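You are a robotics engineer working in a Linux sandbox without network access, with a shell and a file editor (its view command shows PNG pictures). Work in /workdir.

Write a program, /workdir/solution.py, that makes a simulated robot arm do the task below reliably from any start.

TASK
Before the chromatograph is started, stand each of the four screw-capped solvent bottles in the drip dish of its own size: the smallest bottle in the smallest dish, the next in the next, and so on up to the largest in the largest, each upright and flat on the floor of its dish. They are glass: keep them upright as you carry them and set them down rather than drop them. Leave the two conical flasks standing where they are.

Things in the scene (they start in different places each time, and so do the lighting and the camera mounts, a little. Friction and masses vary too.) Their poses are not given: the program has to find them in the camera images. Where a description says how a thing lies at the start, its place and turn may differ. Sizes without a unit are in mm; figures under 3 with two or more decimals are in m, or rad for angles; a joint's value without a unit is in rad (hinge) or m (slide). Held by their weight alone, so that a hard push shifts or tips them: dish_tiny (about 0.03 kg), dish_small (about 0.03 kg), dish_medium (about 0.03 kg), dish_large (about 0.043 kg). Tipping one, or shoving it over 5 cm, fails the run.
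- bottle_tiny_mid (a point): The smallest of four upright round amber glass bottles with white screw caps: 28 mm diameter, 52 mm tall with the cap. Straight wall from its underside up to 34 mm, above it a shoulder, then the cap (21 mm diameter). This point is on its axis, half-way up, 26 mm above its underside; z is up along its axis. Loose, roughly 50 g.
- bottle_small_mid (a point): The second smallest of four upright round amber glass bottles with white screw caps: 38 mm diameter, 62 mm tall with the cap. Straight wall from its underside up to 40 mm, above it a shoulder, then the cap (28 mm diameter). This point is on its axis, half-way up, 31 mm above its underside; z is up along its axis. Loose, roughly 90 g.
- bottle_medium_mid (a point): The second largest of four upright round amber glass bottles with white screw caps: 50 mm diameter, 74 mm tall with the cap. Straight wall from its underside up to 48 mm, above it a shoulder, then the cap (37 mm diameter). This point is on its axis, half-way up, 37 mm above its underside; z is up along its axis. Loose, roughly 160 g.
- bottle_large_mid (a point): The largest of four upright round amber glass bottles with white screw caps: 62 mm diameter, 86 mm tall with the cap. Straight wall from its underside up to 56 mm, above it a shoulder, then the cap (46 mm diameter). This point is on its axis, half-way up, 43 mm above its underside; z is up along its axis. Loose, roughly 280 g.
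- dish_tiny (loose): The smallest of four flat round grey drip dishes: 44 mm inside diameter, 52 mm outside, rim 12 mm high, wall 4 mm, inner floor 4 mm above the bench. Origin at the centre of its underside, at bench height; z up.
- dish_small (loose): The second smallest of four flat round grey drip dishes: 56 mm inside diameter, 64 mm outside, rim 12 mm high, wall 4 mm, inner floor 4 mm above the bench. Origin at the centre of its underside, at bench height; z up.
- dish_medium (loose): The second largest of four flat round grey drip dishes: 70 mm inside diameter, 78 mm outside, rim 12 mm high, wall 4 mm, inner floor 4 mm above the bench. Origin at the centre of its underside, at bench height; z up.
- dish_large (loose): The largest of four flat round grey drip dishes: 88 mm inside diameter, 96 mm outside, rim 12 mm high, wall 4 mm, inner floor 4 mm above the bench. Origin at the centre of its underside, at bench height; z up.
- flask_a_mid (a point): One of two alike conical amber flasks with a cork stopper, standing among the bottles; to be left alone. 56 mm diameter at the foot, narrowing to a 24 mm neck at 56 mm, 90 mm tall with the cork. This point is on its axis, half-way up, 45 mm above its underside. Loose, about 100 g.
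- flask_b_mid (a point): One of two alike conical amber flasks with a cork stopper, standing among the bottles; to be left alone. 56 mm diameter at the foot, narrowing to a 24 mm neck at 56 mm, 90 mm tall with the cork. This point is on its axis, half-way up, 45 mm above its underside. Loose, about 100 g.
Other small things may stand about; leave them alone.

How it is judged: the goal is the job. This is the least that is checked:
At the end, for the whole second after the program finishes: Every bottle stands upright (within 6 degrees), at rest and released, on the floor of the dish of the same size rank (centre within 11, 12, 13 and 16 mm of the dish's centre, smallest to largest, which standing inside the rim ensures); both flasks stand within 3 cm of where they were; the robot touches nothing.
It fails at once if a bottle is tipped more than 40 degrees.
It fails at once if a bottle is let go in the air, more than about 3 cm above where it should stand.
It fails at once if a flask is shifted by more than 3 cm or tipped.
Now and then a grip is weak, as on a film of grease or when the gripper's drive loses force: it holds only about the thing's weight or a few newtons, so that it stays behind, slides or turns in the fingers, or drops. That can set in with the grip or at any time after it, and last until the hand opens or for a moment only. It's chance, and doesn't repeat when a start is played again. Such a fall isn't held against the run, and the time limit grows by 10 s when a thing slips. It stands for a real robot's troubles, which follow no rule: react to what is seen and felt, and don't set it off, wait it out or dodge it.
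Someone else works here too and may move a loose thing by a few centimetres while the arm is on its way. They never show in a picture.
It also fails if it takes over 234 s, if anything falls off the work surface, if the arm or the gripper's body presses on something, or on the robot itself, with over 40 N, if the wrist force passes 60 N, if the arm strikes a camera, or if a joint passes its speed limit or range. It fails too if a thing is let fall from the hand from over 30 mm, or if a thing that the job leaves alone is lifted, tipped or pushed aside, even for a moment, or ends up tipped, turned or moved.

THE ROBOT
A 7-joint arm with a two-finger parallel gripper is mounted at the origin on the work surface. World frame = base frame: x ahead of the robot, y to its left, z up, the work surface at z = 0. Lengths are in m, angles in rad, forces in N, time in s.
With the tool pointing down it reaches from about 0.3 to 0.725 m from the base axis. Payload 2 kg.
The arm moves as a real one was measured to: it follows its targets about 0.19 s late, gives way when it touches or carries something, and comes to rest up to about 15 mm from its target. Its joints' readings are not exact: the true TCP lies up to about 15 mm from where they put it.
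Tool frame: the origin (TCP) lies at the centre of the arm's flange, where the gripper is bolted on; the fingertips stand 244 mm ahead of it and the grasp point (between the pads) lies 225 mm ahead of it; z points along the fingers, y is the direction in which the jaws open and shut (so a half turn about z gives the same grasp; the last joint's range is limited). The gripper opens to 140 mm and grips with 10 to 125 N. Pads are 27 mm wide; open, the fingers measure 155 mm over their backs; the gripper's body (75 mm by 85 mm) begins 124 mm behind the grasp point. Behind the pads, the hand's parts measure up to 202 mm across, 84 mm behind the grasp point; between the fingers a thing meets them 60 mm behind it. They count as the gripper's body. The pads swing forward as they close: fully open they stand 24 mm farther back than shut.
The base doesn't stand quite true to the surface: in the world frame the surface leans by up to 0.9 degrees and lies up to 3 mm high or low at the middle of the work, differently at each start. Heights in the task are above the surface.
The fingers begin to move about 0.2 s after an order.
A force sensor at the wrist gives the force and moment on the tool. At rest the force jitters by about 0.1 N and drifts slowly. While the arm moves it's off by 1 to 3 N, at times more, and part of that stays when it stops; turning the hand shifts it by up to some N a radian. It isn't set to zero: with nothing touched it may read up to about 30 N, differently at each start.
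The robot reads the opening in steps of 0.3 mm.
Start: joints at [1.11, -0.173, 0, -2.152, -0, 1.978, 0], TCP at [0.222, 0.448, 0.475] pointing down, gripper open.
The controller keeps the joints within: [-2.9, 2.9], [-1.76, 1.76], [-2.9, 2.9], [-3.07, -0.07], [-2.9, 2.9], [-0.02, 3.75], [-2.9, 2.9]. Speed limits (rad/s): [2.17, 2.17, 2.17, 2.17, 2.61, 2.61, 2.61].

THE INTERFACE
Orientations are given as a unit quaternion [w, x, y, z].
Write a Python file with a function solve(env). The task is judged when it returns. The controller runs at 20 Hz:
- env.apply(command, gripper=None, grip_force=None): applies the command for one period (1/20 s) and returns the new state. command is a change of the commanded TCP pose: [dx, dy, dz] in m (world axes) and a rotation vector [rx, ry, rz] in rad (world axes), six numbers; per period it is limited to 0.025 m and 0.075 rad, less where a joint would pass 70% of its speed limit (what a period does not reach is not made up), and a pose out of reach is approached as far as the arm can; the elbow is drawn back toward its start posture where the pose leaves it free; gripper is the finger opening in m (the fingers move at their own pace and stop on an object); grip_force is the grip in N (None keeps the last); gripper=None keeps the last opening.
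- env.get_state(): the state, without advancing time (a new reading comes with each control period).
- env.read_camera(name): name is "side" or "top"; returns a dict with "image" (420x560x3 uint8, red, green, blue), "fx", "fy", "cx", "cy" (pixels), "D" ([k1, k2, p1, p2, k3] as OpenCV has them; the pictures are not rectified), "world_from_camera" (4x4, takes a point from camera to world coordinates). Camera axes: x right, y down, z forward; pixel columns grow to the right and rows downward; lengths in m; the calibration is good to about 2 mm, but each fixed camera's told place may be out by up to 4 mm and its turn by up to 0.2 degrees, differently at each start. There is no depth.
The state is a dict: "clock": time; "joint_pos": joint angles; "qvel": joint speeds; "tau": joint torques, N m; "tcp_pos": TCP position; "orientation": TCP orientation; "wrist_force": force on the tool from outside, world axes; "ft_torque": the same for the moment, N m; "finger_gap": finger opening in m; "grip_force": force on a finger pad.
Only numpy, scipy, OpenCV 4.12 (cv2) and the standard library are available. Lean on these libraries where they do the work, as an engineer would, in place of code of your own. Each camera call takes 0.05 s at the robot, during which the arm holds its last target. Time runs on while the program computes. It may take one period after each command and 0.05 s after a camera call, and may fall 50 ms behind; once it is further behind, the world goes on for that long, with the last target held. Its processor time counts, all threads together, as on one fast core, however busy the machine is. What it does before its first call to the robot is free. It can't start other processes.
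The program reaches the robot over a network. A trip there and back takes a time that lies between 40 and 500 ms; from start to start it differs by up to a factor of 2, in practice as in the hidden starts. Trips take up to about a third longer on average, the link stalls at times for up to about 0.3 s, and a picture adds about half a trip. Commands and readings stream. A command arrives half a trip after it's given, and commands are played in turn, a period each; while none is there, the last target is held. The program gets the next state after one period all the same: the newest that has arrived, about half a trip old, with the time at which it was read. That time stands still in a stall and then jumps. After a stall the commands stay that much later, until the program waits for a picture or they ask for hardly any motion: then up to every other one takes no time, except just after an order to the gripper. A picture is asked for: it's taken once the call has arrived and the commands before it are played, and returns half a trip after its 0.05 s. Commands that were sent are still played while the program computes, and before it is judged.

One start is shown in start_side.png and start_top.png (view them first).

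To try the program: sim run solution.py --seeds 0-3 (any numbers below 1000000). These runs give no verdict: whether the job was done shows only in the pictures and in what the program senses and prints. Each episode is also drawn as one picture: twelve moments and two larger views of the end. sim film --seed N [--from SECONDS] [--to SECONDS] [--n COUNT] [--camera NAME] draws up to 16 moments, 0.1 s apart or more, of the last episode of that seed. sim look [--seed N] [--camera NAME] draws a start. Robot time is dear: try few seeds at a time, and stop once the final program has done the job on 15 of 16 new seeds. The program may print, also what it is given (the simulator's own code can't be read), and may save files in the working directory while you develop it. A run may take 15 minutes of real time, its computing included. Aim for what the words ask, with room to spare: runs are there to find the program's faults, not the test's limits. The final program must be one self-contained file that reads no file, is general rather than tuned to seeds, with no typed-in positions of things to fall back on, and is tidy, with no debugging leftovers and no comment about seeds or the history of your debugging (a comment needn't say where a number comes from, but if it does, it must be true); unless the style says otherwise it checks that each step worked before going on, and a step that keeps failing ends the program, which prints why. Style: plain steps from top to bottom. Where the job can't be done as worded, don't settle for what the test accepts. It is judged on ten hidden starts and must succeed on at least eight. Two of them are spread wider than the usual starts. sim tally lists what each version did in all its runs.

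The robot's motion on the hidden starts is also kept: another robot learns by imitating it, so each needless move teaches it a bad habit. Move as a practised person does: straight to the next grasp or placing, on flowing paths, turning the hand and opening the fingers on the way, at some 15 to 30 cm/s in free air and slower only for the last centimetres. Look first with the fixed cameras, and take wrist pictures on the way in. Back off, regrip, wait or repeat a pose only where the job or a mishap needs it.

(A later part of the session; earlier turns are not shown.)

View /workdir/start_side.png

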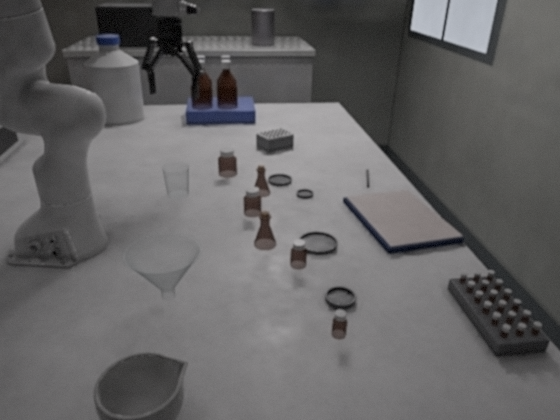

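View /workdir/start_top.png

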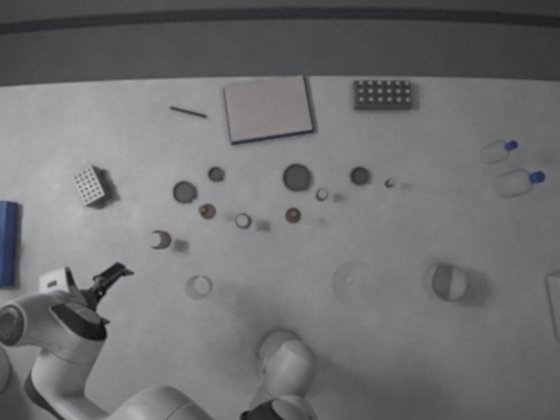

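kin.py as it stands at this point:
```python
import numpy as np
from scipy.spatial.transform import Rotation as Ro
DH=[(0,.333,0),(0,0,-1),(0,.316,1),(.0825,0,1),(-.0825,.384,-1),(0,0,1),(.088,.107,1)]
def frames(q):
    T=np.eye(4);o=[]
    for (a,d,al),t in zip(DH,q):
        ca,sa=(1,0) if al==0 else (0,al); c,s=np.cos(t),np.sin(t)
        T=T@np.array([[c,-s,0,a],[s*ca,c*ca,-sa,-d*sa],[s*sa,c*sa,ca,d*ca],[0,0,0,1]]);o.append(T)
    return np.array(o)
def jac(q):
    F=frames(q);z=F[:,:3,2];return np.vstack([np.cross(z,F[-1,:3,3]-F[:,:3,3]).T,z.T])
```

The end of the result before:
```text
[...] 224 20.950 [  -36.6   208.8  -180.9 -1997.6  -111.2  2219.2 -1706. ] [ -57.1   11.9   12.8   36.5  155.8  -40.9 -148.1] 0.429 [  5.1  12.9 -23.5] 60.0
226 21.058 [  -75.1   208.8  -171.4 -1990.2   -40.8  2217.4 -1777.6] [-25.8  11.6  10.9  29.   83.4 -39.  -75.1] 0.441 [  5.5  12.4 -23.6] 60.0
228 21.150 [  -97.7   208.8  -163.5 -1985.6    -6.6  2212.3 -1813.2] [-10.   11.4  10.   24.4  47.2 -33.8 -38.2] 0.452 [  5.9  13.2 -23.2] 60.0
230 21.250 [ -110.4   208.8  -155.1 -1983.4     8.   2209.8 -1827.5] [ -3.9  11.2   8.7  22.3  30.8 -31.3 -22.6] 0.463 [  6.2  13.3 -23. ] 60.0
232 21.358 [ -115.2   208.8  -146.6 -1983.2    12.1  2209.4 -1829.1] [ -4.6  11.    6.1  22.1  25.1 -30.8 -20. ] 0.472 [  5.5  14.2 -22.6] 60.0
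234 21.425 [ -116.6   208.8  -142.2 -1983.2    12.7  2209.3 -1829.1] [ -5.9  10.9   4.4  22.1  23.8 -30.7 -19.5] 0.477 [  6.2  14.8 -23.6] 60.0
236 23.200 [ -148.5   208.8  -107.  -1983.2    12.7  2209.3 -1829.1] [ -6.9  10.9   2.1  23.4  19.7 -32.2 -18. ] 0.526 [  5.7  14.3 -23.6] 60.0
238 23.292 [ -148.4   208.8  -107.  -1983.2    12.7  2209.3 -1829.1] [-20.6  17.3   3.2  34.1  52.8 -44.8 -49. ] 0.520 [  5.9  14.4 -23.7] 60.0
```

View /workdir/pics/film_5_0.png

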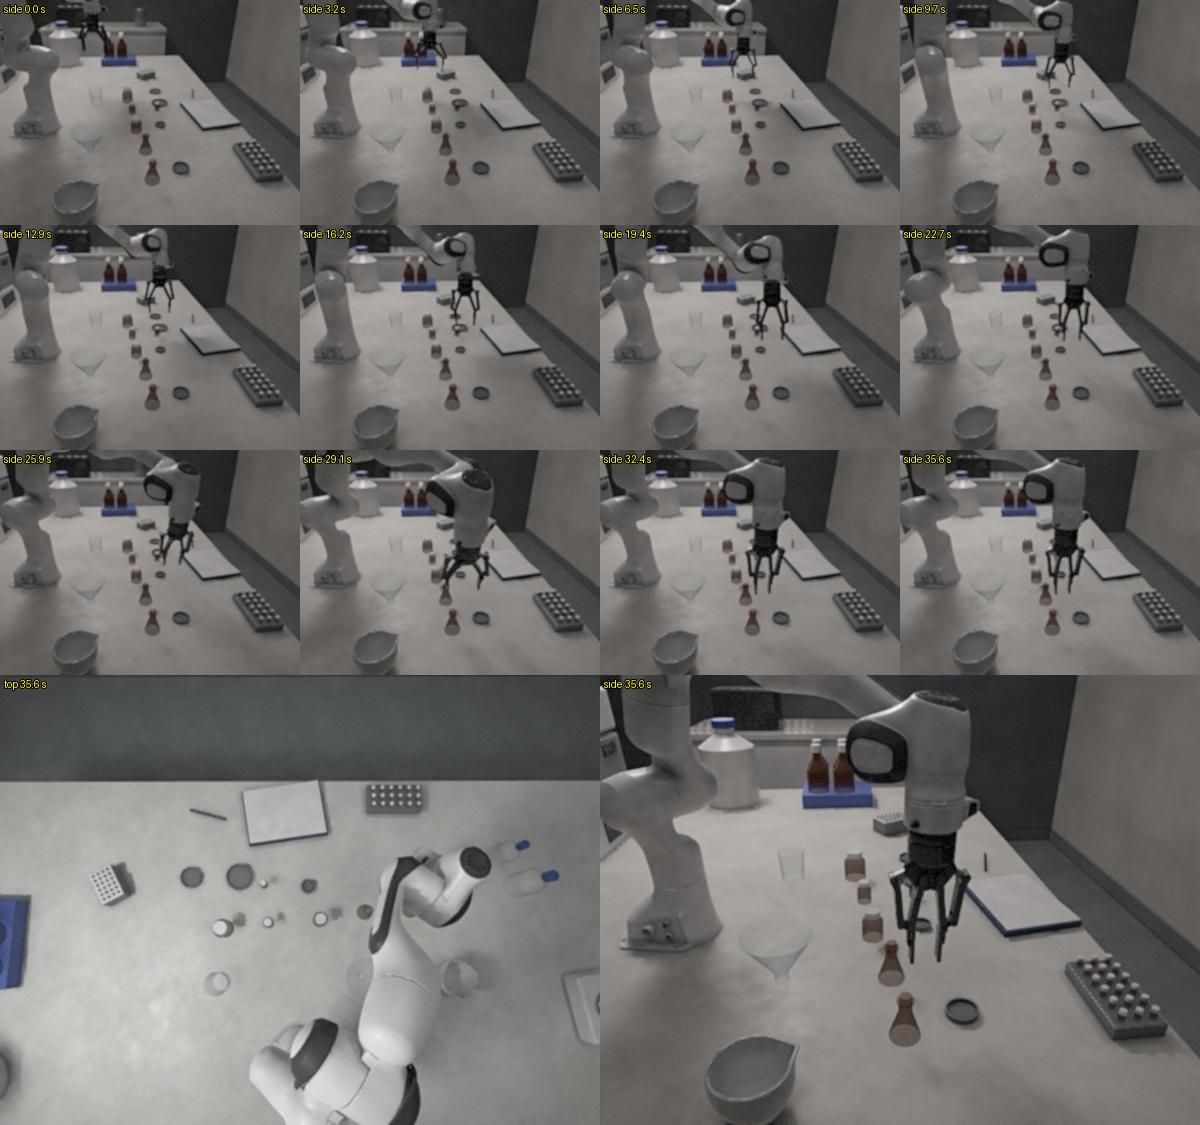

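```bash
cd /workdir; cat > a2.py <<'E'
import pickle;from kin import *
np.set_printoptions(linewidth=200,suppress=True,precision=2)
log,shots=pickle.load(open('data/e1.pkl','rb'))
q0=np.array([1.11,-.173,0,-2.152,0,1.978,0])
ends=[i for i in range(len(log)-1) if log[i+1][0]['clock']-log[i][0]['clock']>1]+[len(log)-1]
def targets(k):
    q=shots[0]['s']['joint_pos'].copy();o=[]
    for s,p,Q in log:
        J=jac(q);N=np.eye(7)-np.linalg.pinv(J)@J;q=q-k*N[:,2]*q[2]
        for _ in range(3):
            F=frames(q)[-1];e=np.r_[p-F[:3,3],(Ro.from_quat(Q)*Ro.from_matrix(F[:3,:3]).inv()).as_rotvec()];q=q+np.linalg.pinv(jac(q))@e
        o.append(q)
    return np.array(o)
if __name__=='__main__':
  for k in (.04,.05,.06,.08):
    T=targets(k);print(k)
    for i,d in zip(ends,shots[1:]):
        q=d['s']['joint_pos'];J=jac(q);e=T[i]-q
        print(1e3*e, *[(np.diag([40,30,50,25,35,25,10])+J.T@np.diag([kx]*3+[15]*3)@J)@e for kx in(400,750)],np.sign(T[i-20]-T[i-26]).astype(int))
E
python3 a2.py
```

```text
0.04
[-15.51   8.54  17.14  10.39   3.39   6.73  -6.89] [-0.3   0.19  1.18  0.76  0.14  0.45 -0.17] [-0.11  0.25  1.36  1.09  0.16  0.58 -0.17] [-1  1  1  1  1  1 -1]
[-16.5    8.56  17.31  10.43   2.26   6.71  -2.24] [-0.54  0.19  0.99  0.76  0.12  0.45 -0.05] [-0.46  0.25  1.07  1.09  0.13  0.58 -0.05] [-1  1 -1  1  1 -1 -1]
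[-42.61  10.96  50.66  23.48 -33.64 -34.1   30.37] [-1.83  0.47  2.31  0.74 -1.36 -1.01  0.48] [-1.76  0.39  2.38  1.06 -1.36 -0.89  0.48] [ 1  1  1  1 -1 -1  1]
[-86.45 -27.61  92.04 -29.58 -38.33  14.27  15.77] [-3.41 -1.44  4.61 -0.94 -1.46  0.35  0.03] [-3.56 -1.83  4.45 -1.27 -1.45  0.13  0.03] [-1 -1 -1 -1 -1  1 -1]
[-102.63  -28.41  106.22  -27.97  -40.94    9.31   18.33] [-4.22 -1.44  5.17 -0.99 -1.53  0.18  0.08] [-4.47 -1.84  4.91 -1.37 -1.52 -0.04  0.08] [-1  1 -1 -1 -1  1 -1]
[-65.04   9.09  65.26  21.94  -1.68 -30.31  -2.27] [-2.8   0.35  3.11  0.73  0.04 -0.89 -0.06] [-2.99  0.18  2.92  1.14  0.03 -0.75 -0.06] [-1  1  1  1  1 -1 -1]
[  1.47  12.49  -7.64  23.63  11.25 -30.17  -8.29] [-0.3   0.41 -0.65  0.83  0.51 -0.83 -0.1 ] [-0.68  0.24 -1.    1.23  0.49 -0.67 -0.1 ] [-1  1  1  1  1 -1 -1]
[ 41.22  17.4  -54.84  31.74  10.03 -34.54  -6.43] [ 0.9   0.68 -3.47  0.95  0.14 -0.87  0.01] [ 0.22  0.6  -4.07  1.31  0.08 -0.67  0.01] [-1  1 -1  1 -1 -1 -1]
[ 42.63 -21.4  -47.   -29.71  -6.73  24.82  11.73] [ 1.14 -1.42 -2.97 -0.7  -0.4   0.7   0.28] [ 0.79 -1.89 -3.3  -0.88 -0.43  0.56  0.28] [ 1 -1  1 -1 -1  1  1]
0.05
[-36.41   7.99  39.19  10.35  -2.49   6.86  -2.91] [-1.13  0.19  2.29  0.75 -0.07  0.45 -0.13] [-0.94  0.27  2.48  1.07 -0.05  0.58 -0.13] [-1  1  1  1  1  1 -1]
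[-43.57   7.86  45.87  10.39  -5.35   6.88   2.92] [-1.62  0.2   2.43  0.74 -0.15  0.45  0.  ] [-1.53  0.28  2.51  1.05 -0.14  0.58  0.  ] [-1  1 -1  1  1 -1 -1]
[-63.43  10.64  73.92  23.95 -41.56 -36.09  35.47] [-2.63  0.53  3.5   0.7  -1.63 -1.07  0.52] [-2.54  0.51  3.59  0.97 -1.63 -0.96  0.52] [ 1  1  1  1 -1 -1  1]
[-107.9   -27.93  114.89  -29.11  -43.99   12.21   19.47] [-4.29 -1.35  5.74 -1.   -1.65  0.27  0.06] [-4.46 -1.66  5.56 -1.39 -1.64  0.05  0.06] [-1 -1 -1 -1 -1  1 -1]
[-126.58  -28.78  131.32  -27.46  -46.71    7.11   22.03] [-5.19 -1.34  6.42 -1.06 -1.72  0.1   0.11] [-5.46 -1.65  6.14 -1.51 -1.72 -0.13  0.11] [-1  1 -1 -1 -1  1 -1]
[-81.33   8.97  82.44  21.93  -6.21 -30.28   0.8 ] [-3.43  0.38  3.98  0.7  -0.12 -0.9  -0.03] [-3.62  0.25  3.8   1.08 -0.13 -0.76 -0.03] [-1  1  1  1  1 -1 -1]
[ -6.5   12.43   1.28  23.44   8.24 -29.36  -6.36] [-0.61  0.4  -0.2   0.82  0.4  -0.81 -0.08] [-0.98  0.24 -0.54  1.23  0.39 -0.65 -0.08] [-1  1  1  1  1 -1 -1]
[ 30.42  17.03 -41.64  31.44   4.32 -33.28  -2.96] [ 0.49  0.63 -2.78  0.98 -0.06 -0.83  0.04] [-0.16  0.51 -3.36  1.36 -0.12 -0.64  0.04] [-1  1 -1  1 -1 -1 -1]
[ 29.98 -21.54 -33.5  -29.72 -10.77  24.86  14.43] [ 0.62 -1.45 -2.3  -0.69 -0.54  0.71  0.31] [ 0.26 -1.93 -2.65 -0.86 -0.57  0.56  0.31] [ 1 -1  1 -1 -1  1  1]
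0.06
[-53.75   7.61  57.49  10.33  -7.34   6.95   0.38] [-1.82  0.21  3.21  0.73 -0.24  0.44 -0.1 ] [-1.62  0.3   3.4   1.03 -0.22  0.57 -0.1 ] [-1  1  1  1  1  1 -1]
[-63.75   7.46  67.17  10.36 -10.99   6.98   6.74] [-2.42  0.22  3.5   0.71 -0.35  0.44  0.04] [-2.33  0.33  3.59  1.   -0.34  0.57  0.04] [-1  1 -1  1  1 -1 -1]
[-76.84  10.52  88.9   24.26 -46.65 -37.4   38.74] [-3.15  0.59  4.27  0.66 -1.81 -1.12  0.55] [-3.05  0.61  4.37  0.9  -1.81 -1.    0.55] [ 1  1  1  1 -1 -1  1]
[-121.9   -28.07  129.8   -28.8   -47.68   10.85   21.88] [-4.86 -1.28  6.48 -1.06 -1.77  0.22  0.08] [-5.04 -1.53  6.3  -1.49 -1.76 -0.01  0.08] [-1 -1 -1 -1 -1  1 -1]
[-142.84  -28.95  148.38  -27.11  -50.61    5.61   24.53] [-5.86 -1.26  7.27 -1.13 -1.85  0.05  0.14] [-6.13 -1.51  6.98 -1.63 -1.84 -0.19  0.14] [-1  1 -1 -1 -1  1 -1]
[-90.83   8.93  92.46  21.93  -8.85 -30.27   2.59] [-3.81  0.41  4.49  0.68 -0.21 -0.9  -0.01] [-3.99  0.3   4.31  1.05 -0.22 -0.77 -0.01] [-1  1  1  1  1 -1 -1]
[ -9.99  12.41   5.17  23.36   6.92 -29.01  -5.51] [-0.75  0.4  -0.    0.82  0.36 -0.8  -0.08] [-1.11  0.24 -0.34  1.22  0.34 -0.64 -0.08] [-1  1  1  1  1 -1 -1]
[ 22.92  16.81 -32.46  31.23   0.35 -32.43  -0.55] [ 0.21  0.6  -2.31  0.99 -0.2  -0.81  0.06] [-0.43  0.46 -2.88  1.38 -0.25 -0.61  0.06] [-1  1 -1  1 -1 -1 -1]
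[ 21.58 -21.61 -24.53 -29.72 -13.45  24.88  16.22] [ 0.27 -1.46 -1.87 -0.68 -0.64  0.71  0.33] [-0.1  -1.95 -2.22 -0.84 -0.66  0.57  0.33] [ 1 -1  1 -1 -1  1  1]
0.08
[-80.08   7.17  85.26  10.3  -14.69   7.05   5.36] [-2.87  0.26  4.6   0.68 -0.5   0.43 -0.05] [-2.67  0.4   4.8   0.95 -0.48  0.56 -0.05] [-1  1  1  1  1  1 -1]
[-90.66   7.06  95.54  10.34 -18.49   7.07  11.83] [-3.49  0.28  4.92  0.66 -0.61  0.43  0.09] [-3.4   0.44  5.02  0.91 -0.6   0.55  0.09] [-1  1 -1  1  1 -1 -1]
[-91.55  10.46 105.34  24.61 -52.22 -38.85  42.31] [-3.72  0.67  5.11  0.61 -2.   -1.17  0.58] [-3.6   0.75  5.23  0.81 -2.   -1.06  0.58] [ 1  1  1  1 -1 -1  1]
[-138.75  -28.18  147.75  -28.44  -52.1     9.21   24.76] [-5.55 -1.18  7.37 -1.13 -1.92  0.16  0.11] [-5.74 -1.35  7.18 -1.62 -1.91 -0.08  0.11] [-1 -1 -1 -1 -1  1 -1]
[-163.66  -29.1   170.2   -26.67  -55.58    3.68   27.7 ] [-6.7  -1.15  8.35 -1.21 -2.01 -0.03  0.16] [-6.99 -1.29  8.06 -1.79 -2.01 -0.28  0.16] [-1  1 -1 -1 -1  1 -1]
[-100.21    8.91  102.35   21.93  -11.45  -30.26    4.35] [-4.18  0.44  4.99  0.66 -0.3  -0.91  0.01] [-4.35  0.35  4.82  1.01 -0.31 -0.78  0.01] [-1  1  1  1  1 -1 -1]
[-11.82  12.41   7.22  23.32   6.23 -28.82  -5.07] [-0.82  0.41  0.1   0.82  0.33 -0.8  -0.07] [-1.18  0.24 -0.23  1.22  0.32 -0.63 -0.07] [-1  1  1  1  1 -1 -1]
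[ 12.38  16.56 -19.59  30.95  -5.21 -31.24   2.83] [-0.18  0.56 -1.64  1.   -0.39 -0.78  0.09] [-0.81  0.41 -2.19  1.4  -0.44 -0.58  0.09] [-1  1 -1  1 -1 -1 -1]
[ 11.2  -21.67 -13.46 -29.72 -16.75  24.89  18.43] [-0.16 -1.47 -1.32 -0.68 -0.75  0.71  0.35] [-0.54 -1.97 -1.69 -0.83 -0.78  0.57  0.35] [ 1 -1  1 -1 -1  1  1]
```

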